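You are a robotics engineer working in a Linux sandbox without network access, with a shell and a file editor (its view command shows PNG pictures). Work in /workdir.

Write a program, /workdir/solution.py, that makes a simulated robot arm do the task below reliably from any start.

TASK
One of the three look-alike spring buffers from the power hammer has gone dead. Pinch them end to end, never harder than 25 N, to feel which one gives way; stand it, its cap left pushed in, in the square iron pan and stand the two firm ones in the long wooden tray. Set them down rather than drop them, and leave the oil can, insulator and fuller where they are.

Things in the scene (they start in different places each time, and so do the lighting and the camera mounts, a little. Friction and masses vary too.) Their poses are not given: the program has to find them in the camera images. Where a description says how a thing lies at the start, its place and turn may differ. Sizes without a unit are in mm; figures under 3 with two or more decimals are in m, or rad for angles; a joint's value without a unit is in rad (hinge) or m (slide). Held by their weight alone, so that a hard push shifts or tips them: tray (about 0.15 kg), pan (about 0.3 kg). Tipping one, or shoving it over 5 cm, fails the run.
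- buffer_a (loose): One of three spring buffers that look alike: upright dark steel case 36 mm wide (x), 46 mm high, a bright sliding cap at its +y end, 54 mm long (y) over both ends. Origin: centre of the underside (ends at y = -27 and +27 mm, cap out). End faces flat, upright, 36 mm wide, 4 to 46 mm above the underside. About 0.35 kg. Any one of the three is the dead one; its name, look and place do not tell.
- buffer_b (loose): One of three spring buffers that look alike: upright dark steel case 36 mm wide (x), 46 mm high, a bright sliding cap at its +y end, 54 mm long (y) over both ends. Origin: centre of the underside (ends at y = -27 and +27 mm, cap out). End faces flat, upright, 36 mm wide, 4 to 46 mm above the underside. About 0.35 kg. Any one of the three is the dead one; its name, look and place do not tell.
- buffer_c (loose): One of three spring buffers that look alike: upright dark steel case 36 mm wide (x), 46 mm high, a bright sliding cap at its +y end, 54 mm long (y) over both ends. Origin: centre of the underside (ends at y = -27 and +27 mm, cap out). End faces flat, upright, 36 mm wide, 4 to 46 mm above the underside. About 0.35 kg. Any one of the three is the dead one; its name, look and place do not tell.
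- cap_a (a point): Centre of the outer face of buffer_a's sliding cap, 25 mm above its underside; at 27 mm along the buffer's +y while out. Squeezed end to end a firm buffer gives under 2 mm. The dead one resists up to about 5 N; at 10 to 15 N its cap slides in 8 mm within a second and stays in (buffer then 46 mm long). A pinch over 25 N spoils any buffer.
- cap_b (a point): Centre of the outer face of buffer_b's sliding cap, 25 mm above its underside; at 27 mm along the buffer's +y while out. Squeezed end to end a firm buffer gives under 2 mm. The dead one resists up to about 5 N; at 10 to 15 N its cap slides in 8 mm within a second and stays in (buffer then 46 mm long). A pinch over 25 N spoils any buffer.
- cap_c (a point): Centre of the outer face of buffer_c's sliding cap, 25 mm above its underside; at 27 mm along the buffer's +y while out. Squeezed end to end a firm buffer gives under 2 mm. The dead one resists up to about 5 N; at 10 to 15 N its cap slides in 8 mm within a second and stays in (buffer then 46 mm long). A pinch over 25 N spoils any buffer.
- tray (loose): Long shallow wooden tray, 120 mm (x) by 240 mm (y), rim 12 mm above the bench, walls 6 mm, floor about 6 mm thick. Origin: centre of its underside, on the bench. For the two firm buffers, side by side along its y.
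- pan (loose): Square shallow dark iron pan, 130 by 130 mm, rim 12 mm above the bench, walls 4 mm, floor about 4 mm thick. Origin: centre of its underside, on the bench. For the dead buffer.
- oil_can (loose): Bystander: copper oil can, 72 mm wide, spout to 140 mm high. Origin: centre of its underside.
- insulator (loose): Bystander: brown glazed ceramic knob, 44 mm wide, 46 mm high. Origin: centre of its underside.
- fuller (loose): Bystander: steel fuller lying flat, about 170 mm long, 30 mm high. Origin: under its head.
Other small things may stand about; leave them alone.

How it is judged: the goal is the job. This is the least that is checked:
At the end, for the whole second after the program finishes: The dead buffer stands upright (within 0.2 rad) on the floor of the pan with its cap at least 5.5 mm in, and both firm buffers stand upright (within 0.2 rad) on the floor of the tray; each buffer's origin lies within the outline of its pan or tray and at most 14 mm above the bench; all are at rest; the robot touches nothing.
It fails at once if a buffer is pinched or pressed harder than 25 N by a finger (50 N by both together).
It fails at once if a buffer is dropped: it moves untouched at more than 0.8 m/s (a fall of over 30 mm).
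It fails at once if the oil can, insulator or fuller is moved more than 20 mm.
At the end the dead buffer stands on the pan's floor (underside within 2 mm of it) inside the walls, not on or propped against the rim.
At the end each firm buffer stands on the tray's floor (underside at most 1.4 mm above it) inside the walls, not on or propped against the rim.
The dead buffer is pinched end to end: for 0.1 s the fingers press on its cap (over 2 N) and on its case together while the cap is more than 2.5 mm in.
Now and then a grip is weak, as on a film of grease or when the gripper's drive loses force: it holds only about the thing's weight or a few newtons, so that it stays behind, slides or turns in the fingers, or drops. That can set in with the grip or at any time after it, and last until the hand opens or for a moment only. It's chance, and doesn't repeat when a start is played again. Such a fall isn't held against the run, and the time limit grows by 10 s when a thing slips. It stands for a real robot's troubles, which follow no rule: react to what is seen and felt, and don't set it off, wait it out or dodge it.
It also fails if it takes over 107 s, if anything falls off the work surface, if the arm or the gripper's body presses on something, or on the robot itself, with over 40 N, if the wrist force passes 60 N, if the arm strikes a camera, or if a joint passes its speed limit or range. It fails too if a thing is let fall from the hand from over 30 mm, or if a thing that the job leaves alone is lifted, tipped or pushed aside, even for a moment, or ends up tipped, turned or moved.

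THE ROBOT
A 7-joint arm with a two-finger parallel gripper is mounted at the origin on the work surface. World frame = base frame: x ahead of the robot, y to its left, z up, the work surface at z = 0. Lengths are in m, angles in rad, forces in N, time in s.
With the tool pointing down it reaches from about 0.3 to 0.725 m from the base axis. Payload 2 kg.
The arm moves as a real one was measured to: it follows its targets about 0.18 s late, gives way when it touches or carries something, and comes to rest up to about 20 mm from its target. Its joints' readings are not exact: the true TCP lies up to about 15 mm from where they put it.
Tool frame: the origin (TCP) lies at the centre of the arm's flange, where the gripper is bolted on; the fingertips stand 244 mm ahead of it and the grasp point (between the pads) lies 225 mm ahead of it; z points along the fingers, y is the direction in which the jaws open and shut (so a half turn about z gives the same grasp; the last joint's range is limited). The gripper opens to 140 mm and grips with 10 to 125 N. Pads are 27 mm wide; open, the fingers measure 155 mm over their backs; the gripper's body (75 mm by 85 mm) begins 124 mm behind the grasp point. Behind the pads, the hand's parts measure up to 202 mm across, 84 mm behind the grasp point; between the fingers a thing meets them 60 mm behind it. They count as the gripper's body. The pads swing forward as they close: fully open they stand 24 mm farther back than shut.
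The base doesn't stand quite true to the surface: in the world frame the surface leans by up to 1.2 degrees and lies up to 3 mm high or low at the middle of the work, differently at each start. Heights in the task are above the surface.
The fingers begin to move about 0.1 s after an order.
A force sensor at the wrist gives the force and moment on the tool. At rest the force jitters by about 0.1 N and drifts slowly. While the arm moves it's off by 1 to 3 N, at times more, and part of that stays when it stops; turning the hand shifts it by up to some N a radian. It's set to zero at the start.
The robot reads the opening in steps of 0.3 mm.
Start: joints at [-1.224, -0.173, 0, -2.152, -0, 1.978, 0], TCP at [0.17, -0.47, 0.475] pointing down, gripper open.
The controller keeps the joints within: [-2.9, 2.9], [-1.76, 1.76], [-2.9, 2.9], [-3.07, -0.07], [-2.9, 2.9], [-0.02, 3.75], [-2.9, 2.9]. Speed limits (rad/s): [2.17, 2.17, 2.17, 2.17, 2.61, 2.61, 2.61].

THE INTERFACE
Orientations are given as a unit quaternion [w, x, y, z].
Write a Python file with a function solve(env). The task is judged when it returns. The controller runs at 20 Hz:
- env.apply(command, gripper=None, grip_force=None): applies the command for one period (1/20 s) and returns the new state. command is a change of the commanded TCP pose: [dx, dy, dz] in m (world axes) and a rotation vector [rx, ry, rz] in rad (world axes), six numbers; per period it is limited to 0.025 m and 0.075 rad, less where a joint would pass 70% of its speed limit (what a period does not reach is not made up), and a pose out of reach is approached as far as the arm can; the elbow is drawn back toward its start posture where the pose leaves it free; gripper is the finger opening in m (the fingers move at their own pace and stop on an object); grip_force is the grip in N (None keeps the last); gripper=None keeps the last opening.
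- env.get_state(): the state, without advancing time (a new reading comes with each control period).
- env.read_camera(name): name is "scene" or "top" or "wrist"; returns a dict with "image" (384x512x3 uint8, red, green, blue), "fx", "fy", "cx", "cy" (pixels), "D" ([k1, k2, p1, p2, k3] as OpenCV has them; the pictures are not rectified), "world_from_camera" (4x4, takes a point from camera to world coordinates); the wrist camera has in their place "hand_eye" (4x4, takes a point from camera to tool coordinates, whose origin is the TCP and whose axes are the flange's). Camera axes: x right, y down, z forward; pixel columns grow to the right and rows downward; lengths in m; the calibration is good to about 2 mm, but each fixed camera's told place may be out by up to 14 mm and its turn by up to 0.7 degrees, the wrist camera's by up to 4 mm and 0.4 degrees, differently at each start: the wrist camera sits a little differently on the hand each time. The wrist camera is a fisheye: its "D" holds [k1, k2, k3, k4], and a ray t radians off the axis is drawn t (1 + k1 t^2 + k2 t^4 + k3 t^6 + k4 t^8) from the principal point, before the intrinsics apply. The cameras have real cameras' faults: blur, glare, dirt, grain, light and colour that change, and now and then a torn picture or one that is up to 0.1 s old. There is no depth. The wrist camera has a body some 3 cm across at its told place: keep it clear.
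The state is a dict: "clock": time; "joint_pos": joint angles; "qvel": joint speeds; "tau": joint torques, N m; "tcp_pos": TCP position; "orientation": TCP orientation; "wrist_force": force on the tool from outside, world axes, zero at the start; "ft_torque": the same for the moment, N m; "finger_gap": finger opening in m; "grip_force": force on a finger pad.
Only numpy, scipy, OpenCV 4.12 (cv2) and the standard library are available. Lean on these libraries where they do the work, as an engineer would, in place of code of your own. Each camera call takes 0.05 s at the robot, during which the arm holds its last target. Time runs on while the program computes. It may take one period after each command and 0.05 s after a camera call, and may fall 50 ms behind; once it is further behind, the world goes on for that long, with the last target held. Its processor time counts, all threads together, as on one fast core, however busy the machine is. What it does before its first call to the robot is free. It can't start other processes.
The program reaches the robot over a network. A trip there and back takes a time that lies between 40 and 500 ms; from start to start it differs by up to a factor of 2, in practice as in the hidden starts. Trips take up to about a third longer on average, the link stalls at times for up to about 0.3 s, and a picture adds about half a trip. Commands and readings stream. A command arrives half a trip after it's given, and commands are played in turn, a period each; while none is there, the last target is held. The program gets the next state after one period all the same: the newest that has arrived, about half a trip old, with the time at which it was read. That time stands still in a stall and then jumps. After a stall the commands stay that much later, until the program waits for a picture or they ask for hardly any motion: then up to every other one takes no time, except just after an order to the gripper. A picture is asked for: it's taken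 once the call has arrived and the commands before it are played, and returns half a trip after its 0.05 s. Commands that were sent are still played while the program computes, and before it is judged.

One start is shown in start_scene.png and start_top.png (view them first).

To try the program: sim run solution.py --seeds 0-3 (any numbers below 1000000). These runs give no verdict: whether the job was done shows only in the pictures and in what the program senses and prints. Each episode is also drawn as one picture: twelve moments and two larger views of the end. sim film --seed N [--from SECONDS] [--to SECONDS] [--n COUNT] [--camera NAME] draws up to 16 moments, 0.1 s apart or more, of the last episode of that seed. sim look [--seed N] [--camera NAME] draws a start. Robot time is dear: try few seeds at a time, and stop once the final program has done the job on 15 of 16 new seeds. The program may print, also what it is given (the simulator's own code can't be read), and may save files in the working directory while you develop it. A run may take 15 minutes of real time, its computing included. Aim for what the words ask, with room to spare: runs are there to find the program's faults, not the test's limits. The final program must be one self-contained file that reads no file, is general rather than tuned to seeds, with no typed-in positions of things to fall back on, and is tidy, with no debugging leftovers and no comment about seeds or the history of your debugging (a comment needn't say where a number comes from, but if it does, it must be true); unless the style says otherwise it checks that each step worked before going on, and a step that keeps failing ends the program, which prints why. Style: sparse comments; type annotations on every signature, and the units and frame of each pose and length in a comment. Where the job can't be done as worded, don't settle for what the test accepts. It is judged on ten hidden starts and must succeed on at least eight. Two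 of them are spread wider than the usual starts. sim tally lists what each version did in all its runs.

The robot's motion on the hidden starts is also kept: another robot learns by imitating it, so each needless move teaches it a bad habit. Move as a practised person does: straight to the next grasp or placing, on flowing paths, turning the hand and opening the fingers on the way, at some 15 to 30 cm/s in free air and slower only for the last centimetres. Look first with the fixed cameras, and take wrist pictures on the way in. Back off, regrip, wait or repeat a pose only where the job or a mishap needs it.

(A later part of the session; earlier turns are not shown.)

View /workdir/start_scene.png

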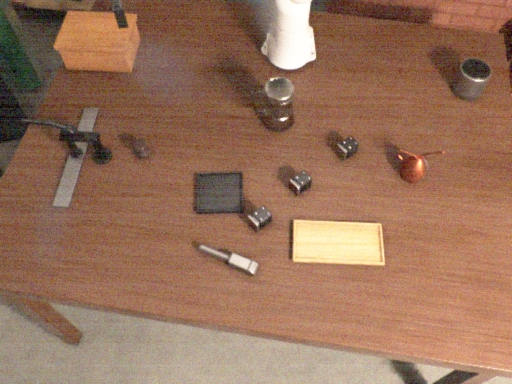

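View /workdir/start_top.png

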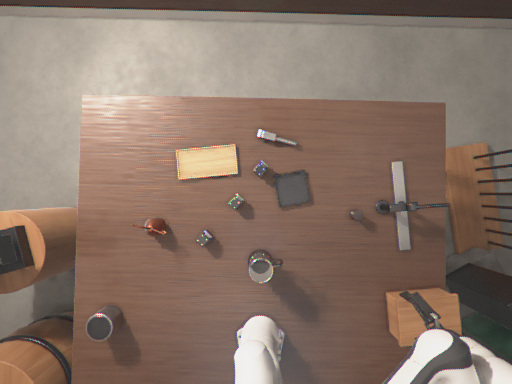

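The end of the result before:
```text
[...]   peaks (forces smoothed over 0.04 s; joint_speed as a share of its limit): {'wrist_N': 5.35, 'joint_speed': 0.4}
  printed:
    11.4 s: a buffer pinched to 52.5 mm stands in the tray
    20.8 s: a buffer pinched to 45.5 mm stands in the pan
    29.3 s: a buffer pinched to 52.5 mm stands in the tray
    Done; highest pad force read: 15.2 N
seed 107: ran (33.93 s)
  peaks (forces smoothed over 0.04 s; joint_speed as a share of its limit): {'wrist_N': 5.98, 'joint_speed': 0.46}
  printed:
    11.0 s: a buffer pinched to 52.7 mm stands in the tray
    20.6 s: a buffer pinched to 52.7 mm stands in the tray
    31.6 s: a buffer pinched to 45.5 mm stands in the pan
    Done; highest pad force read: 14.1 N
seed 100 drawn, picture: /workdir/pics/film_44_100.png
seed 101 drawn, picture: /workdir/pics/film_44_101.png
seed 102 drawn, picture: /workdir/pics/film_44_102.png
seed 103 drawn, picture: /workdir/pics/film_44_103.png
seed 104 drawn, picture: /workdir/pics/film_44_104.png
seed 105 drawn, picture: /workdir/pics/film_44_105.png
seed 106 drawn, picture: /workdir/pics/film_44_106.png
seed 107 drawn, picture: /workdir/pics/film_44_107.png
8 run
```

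```bash
cd /workdir; sim run solution.py --seeds 108-115 | grep -v drawn; sim tally | tail -3; python3 - <<'E'
import cv2,glob,numpy as np
for g,lo in enumerate((100,104,108,112)):
    rows=[]
    for s in range(lo,lo+4):
        m=cv2.imread(sorted(glob.glob(f'pics/film_*_{s}.png'))[-1])
        a,b=(cv2.resize(t[30:200,20:280],(520,340),interpolation=cv2.INTER_CUBIC) for t in (m[:225,:300],m[450:675,900:]))
        cv2.putText(a,str(s),(5,330),0,.7,(0,255,0),2)
        rows.append(np.hstack([a,b,m[730:1070,80:520],m[785:1125,700:1100]]))
    cv2.imwrite(f'pics/end{g}.png',np.vstack(rows))
E
```

View /workdir/pics/end0.png

View /workdir/pics/end1.png

View /workdir/pics/end2.png

View /workdir/pics/end3.png

```text
seed 108: ran (31.55 s, 0.12 s of it while the program computed)
  peaks (forces smoothed over 0.04 s; joint_speed as a share of its limit): {'wrist_N': 5.64, 'joint_speed': 0.57}
  printed:
    11.3 s: a buffer pinched to 52.7 mm stands in the tray
    20.8 s: a buffer pinched to 53.0 mm stands in the tray
    29.5 s: a buffer pinched to 45.5 mm stands in the pan
    Done; highest pad force read: 14.1 N
seed 109: ran (33.47 s, 0.09 s of it while the program computed)
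  peaks (forces smoothed over 0.04 s; joint_speed as a share of its limit): {'wrist_N': 6.37, 'joint_speed': 0.52}
  printed:
    12.7 s: a buffer pinched to 53.0 mm stands in the tray
    21.9 s: a buffer pinched to 45.8 mm stands in the pan
    31.2 s: a buffer pinched to 53.0 mm stands in the tray
    Done; highest pad force read: 14.9 N
seed 110: ran (30.31 s, 0.14 s of it while the program computed)
  peaks (forces smoothed over 0.04 s; joint_speed as a share of its limit): {'wrist_N': 5.47, 'joint_speed': 0.46}
  printed:
    10.9 s: a buffer pinched to 52.5 mm stands in the tray
    19.5 s: a buffer pinched to 45.2 mm stands in the pan
    28.2 s: a buffer pinched to 52.5 mm stands in the tray
    Done; highest pad force read: 15.7 N
seed 111: ran (33.17 s, 0.17 s of it while the program computed)
  peaks (forces smoothed over 0.04 s; joint_speed as a share of its limit): {'wrist_N': 6.33, 'joint_speed': 0.43}
  printed:
    11.4 s: a buffer pinched to 52.7 mm stands in the tray
    20.8 s: a buffer pinched to 52.5 mm stands in the tray
    31.1 s: a buffer pinched to 45.5 mm stands in the pan
    Done; highest pad force read: 13.9 N
seed 112: ran (38.97 s, 0.14 s of it while the program computed)
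  peaks (forces smoothed over 0.04 s; joint_speed as a share of its limit): {'wrist_N': 6.89, 'joint_speed': 0.46}
  printed:
    12.9 s: a buffer pinched to 52.5 mm stands in the tray
    25.5 s: a buffer pinched to 46.0 mm stands in the pan
    36.8 s: a buffer pinched to 52.7 mm stands in the tray
    Done; highest pad force read: 14.3 N
seed 113: ran (35.68 s, 0.19 s of it while the program computed)
  peaks (forces smoothed over 0.04 s; joint_speed as a share of its limit): {'wrist_N': 6.23, 'joint_speed': 0.51}
  printed:
    12.1 s: a buffer pinched to 52.5 mm stands in the tray
    23.5 s: a buffer pinched to 52.5 mm stands in the tray
    33.5 s: a buffer pinched to 45.5 mm stands in the pan
    Done; highest pad force read: 14.4 N
seed 114: ran (32.35 s, 0.19 s of it while the program computed)
  peaks (forces smoothed over 0.04 s; joint_speed as a share of its limit): {'wrist_N': 5.88, 'joint_speed': 0.48}
  printed:
    10.9 s: a buffer pinched to 52.5 mm stands in the tray
    20.5 s: a buffer pinched to 52.7 mm stands in the tray
    30.2 s: a buffer pinched to 46.0 mm stands in the pan
    Done; highest pad force read: 14.1 N
seed 115: ran (34.72 s, 0.17 s of it while the program computed)
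  peaks (forces smoothed over 0.04 s; joint_speed as a share of its limit): {'wrist_N': 5.34, 'joint_speed': 0.52}
  printed:
    12.6 s: a buffer pinched to 53.0 mm stands in the tray
    22.8 s: a buffer pinched to 45.5 mm stands in the pan
    32.5 s: a buffer pinched to 52.5 mm stands in the tray
    Done; highest pad force read: 14.1 N
8 run
version 6, dev.py: 4 runs, on seeds 2,5,8,16; peak wrist force 9 N, highest fall 1 mm, largest shift of a thing to be left alone 446 mm
version 7, dev2.py: 3 runs, on seeds 9,11,13; peak wrist force 18 N, highest fall 62 mm, largest shift of a thing to be left alone 534 mm
version 8, solution.py as it stands: 16 runs, on seeds 100-115; peak wrist force 7 N, highest fall 1 mm, largest shift of a thing to be left alone 532 mm
```

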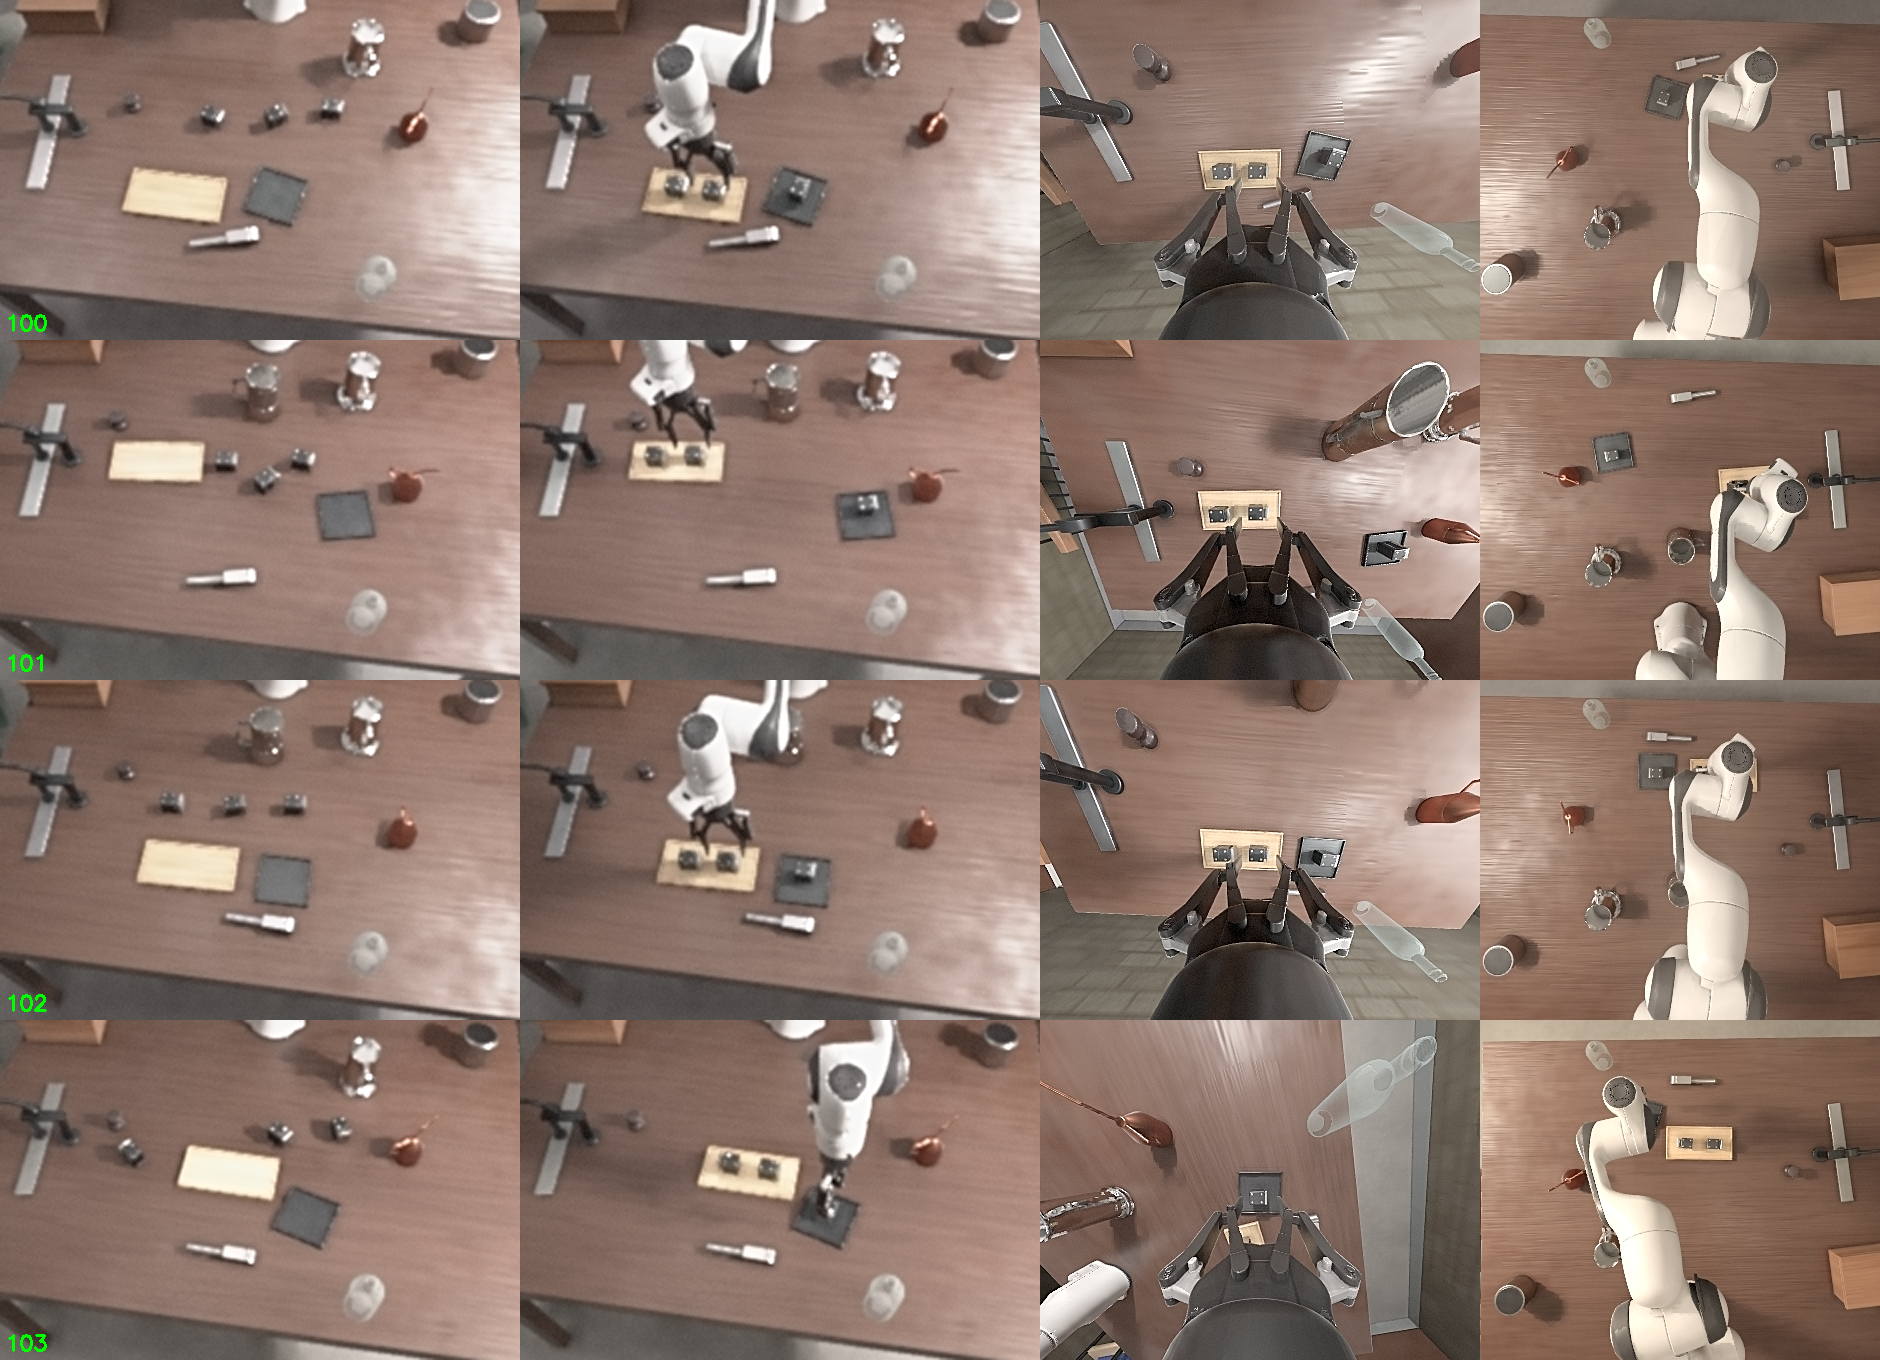

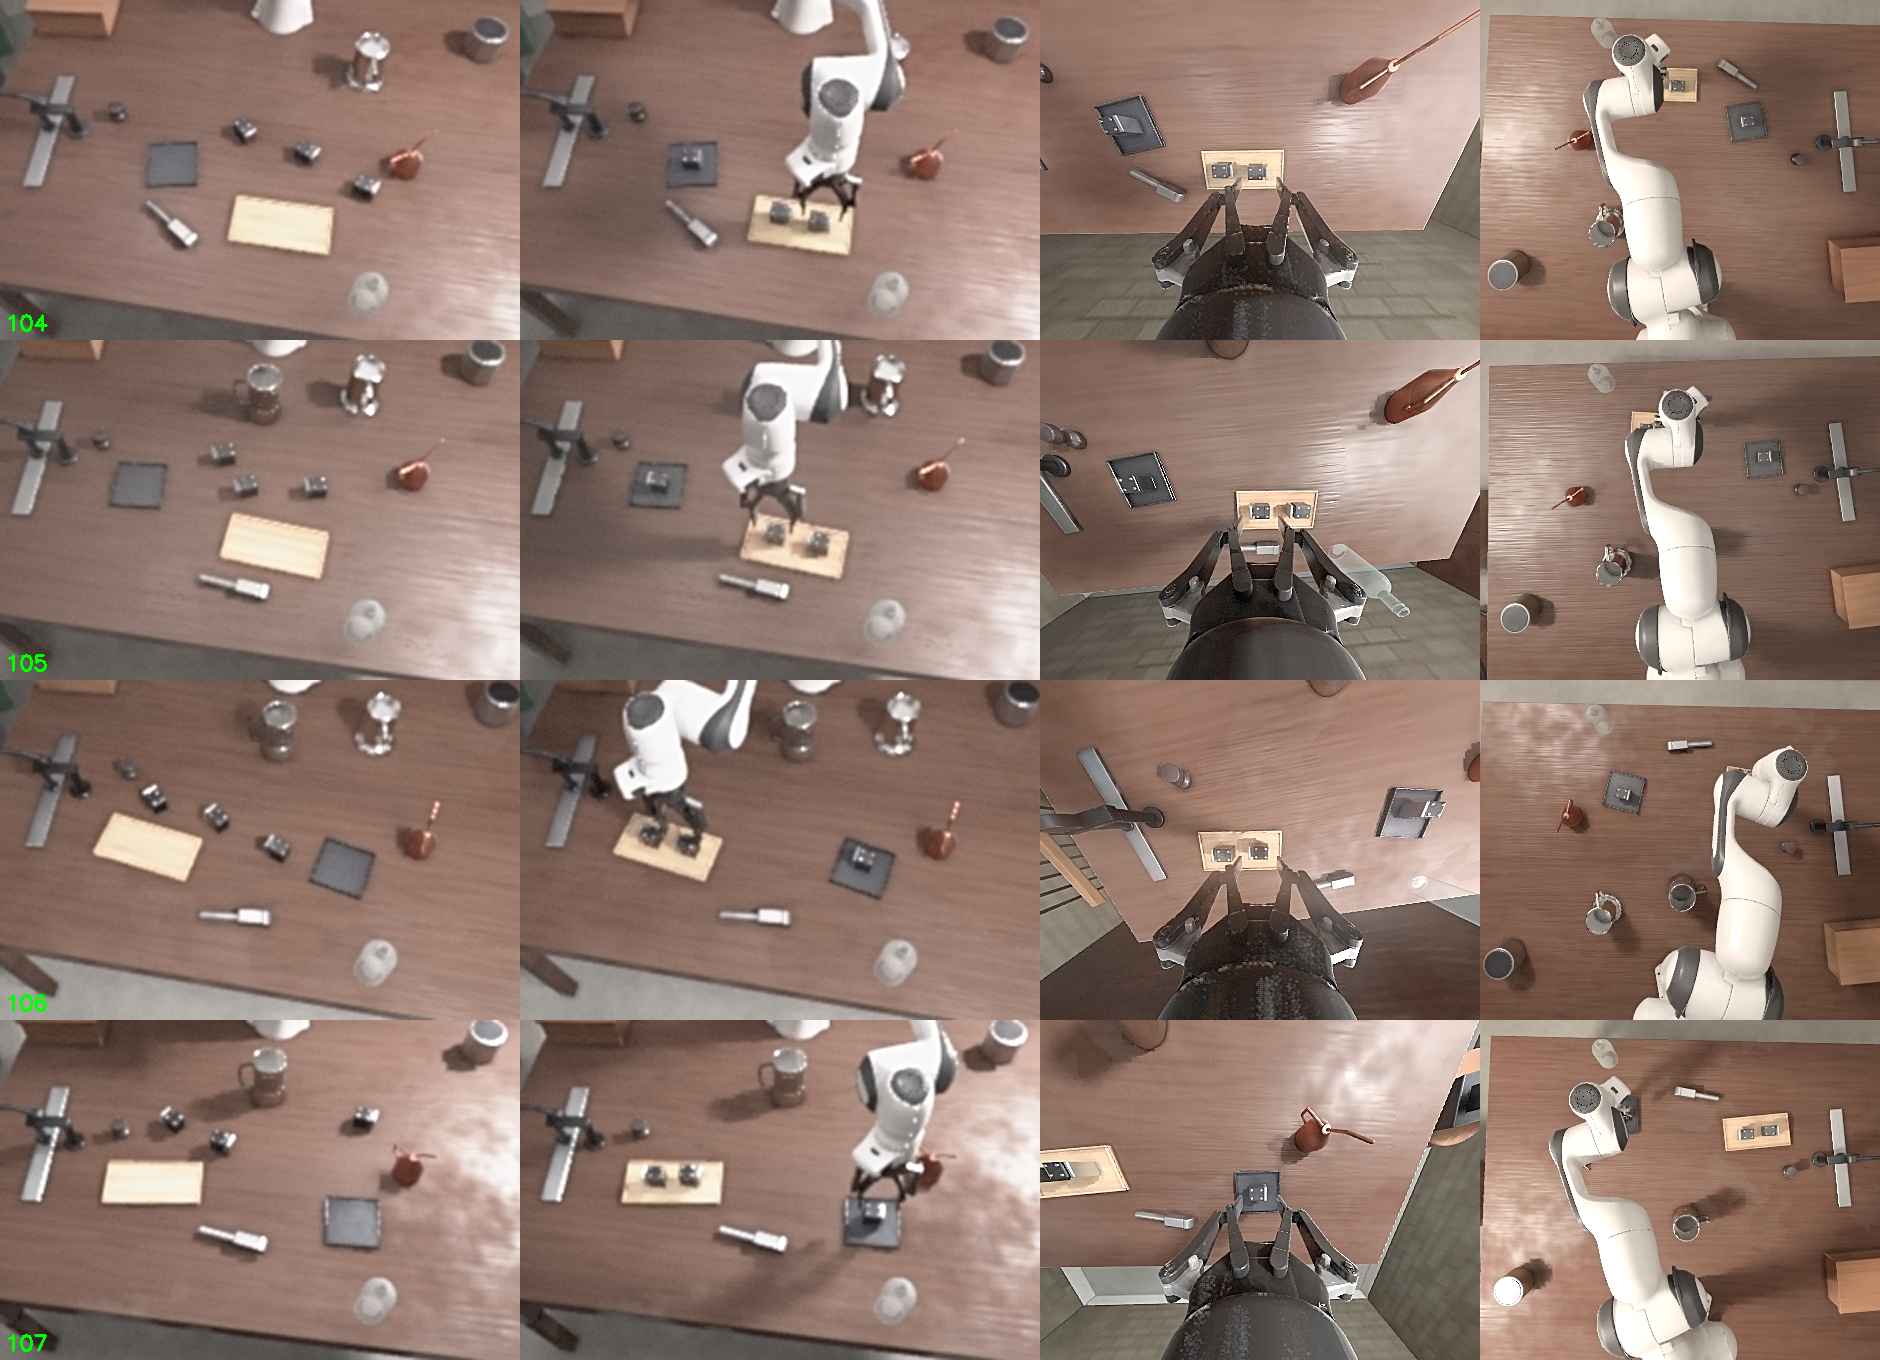

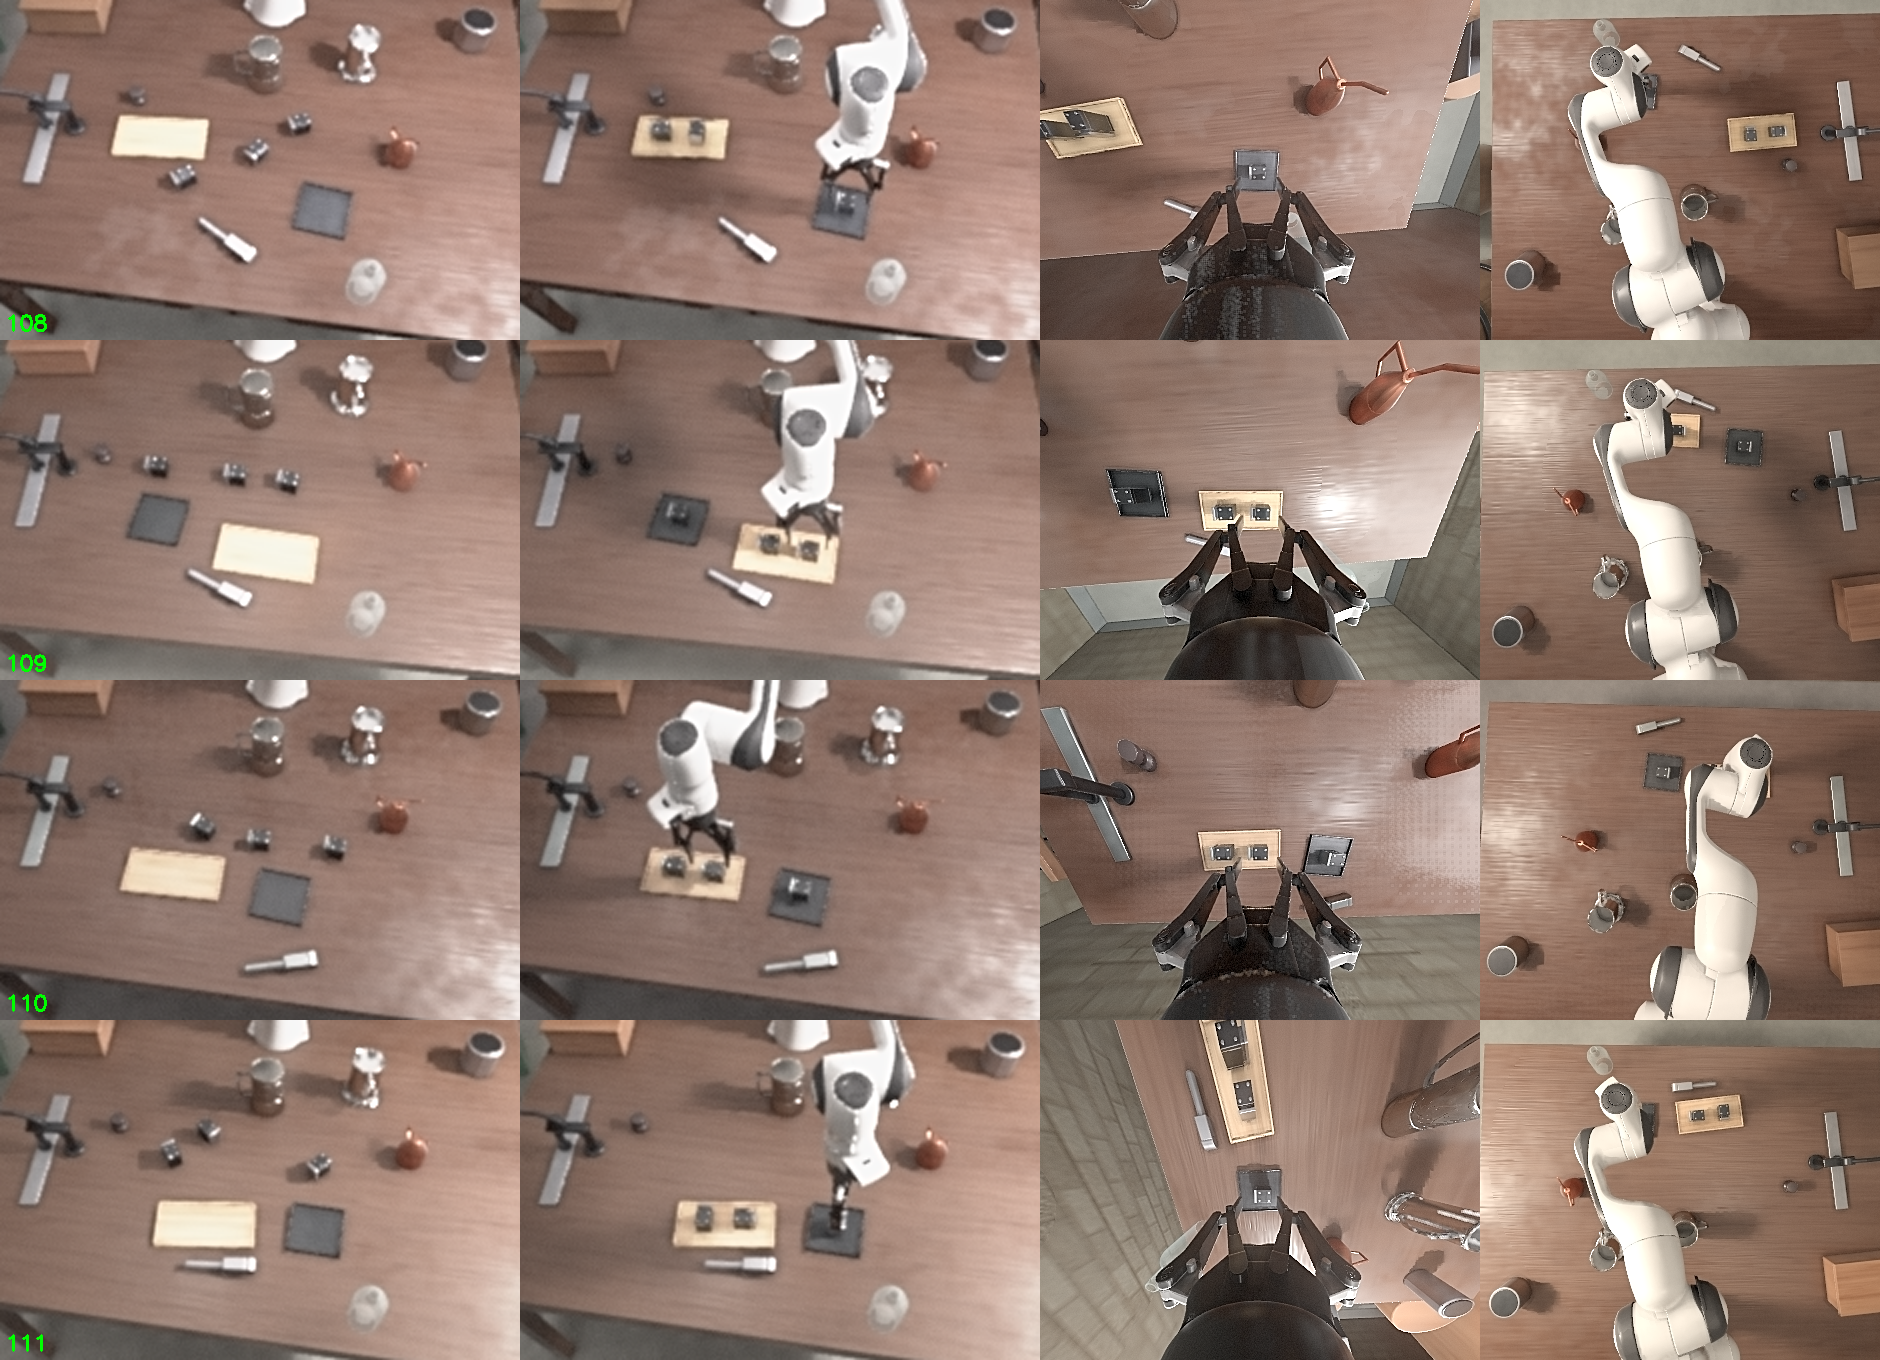

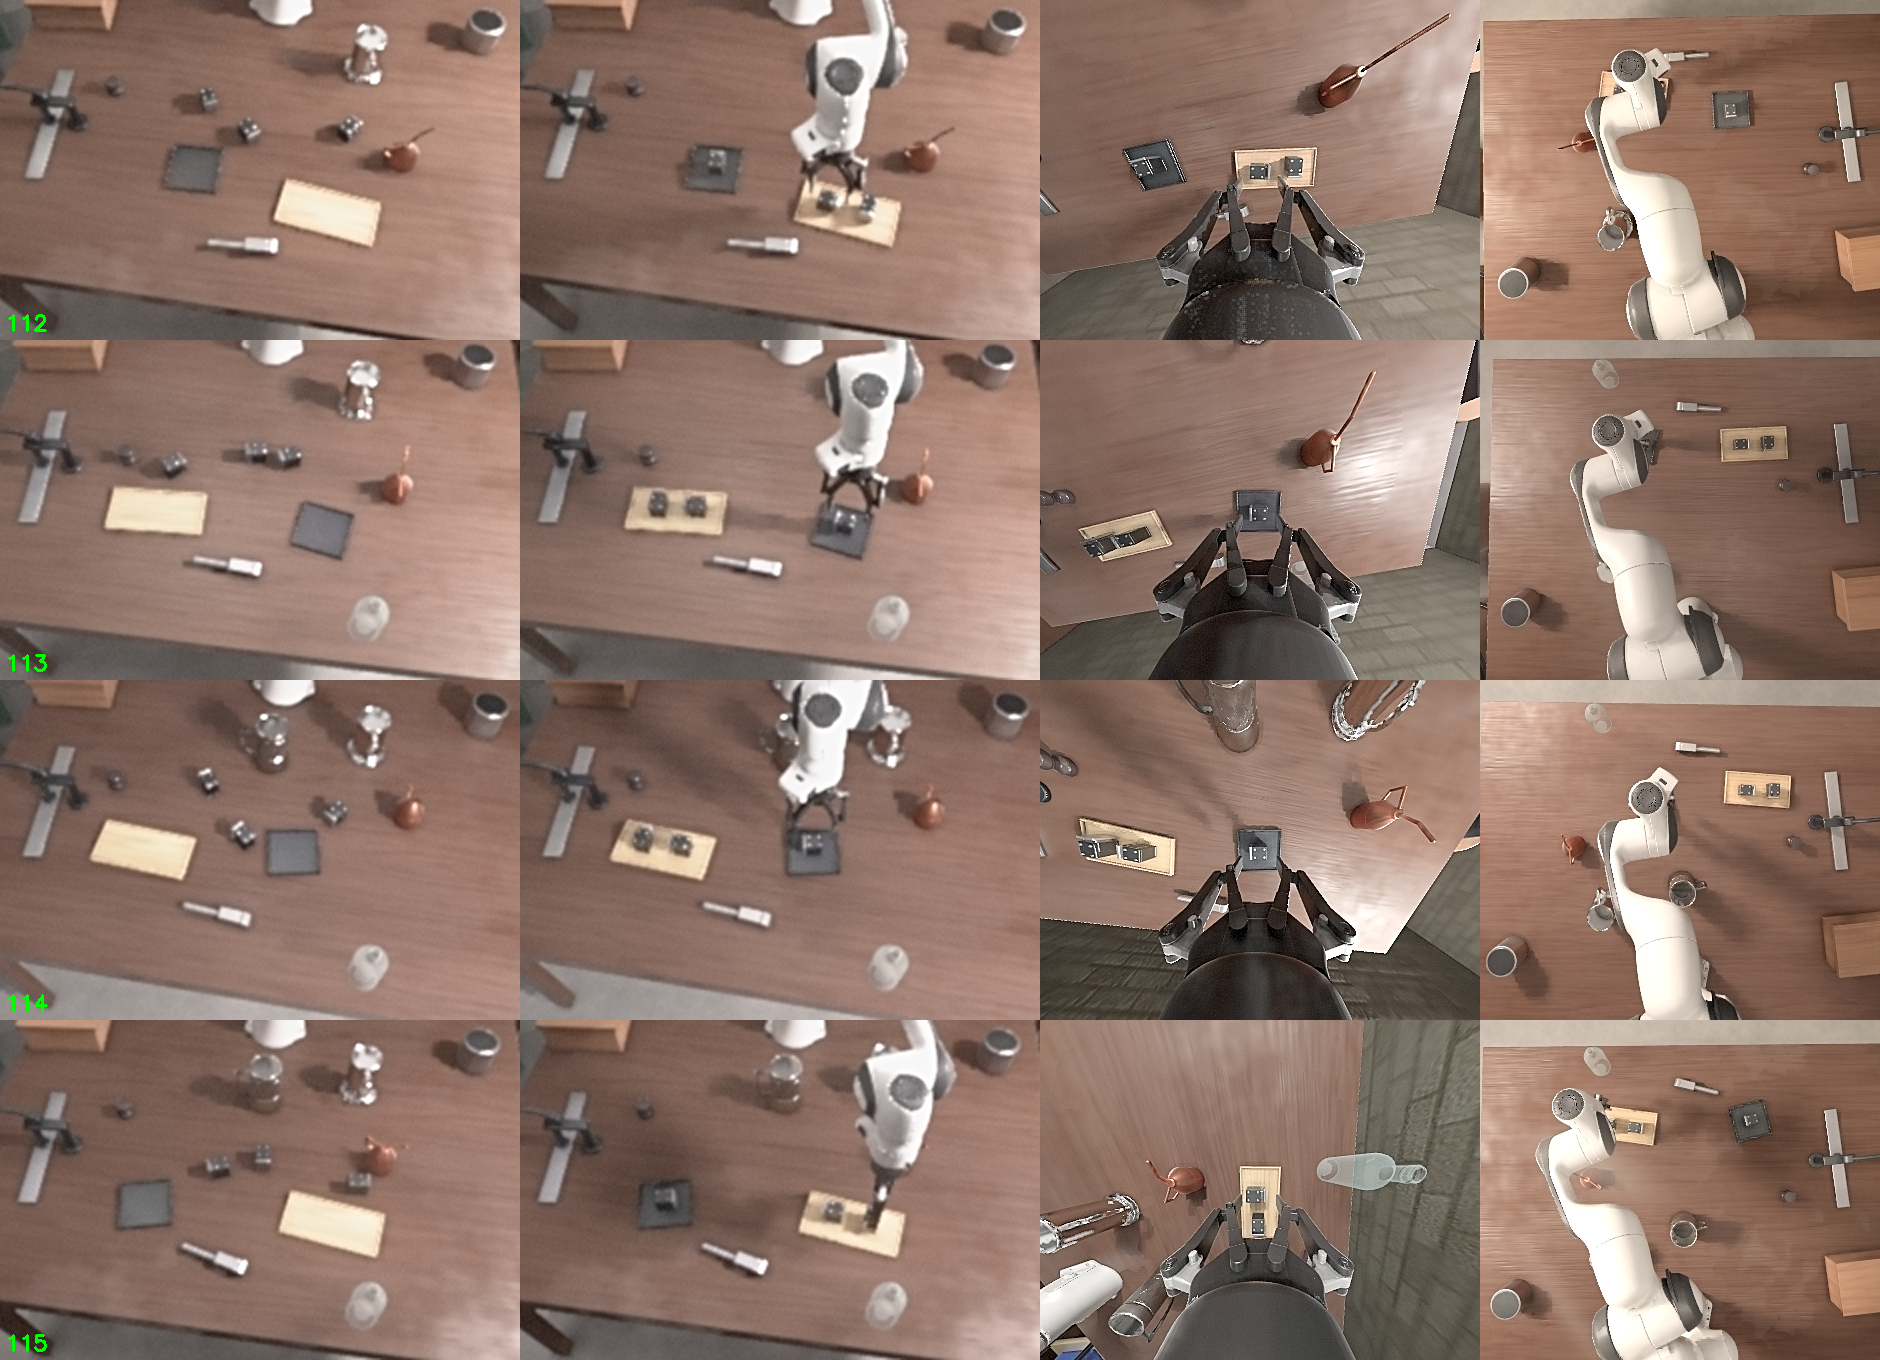

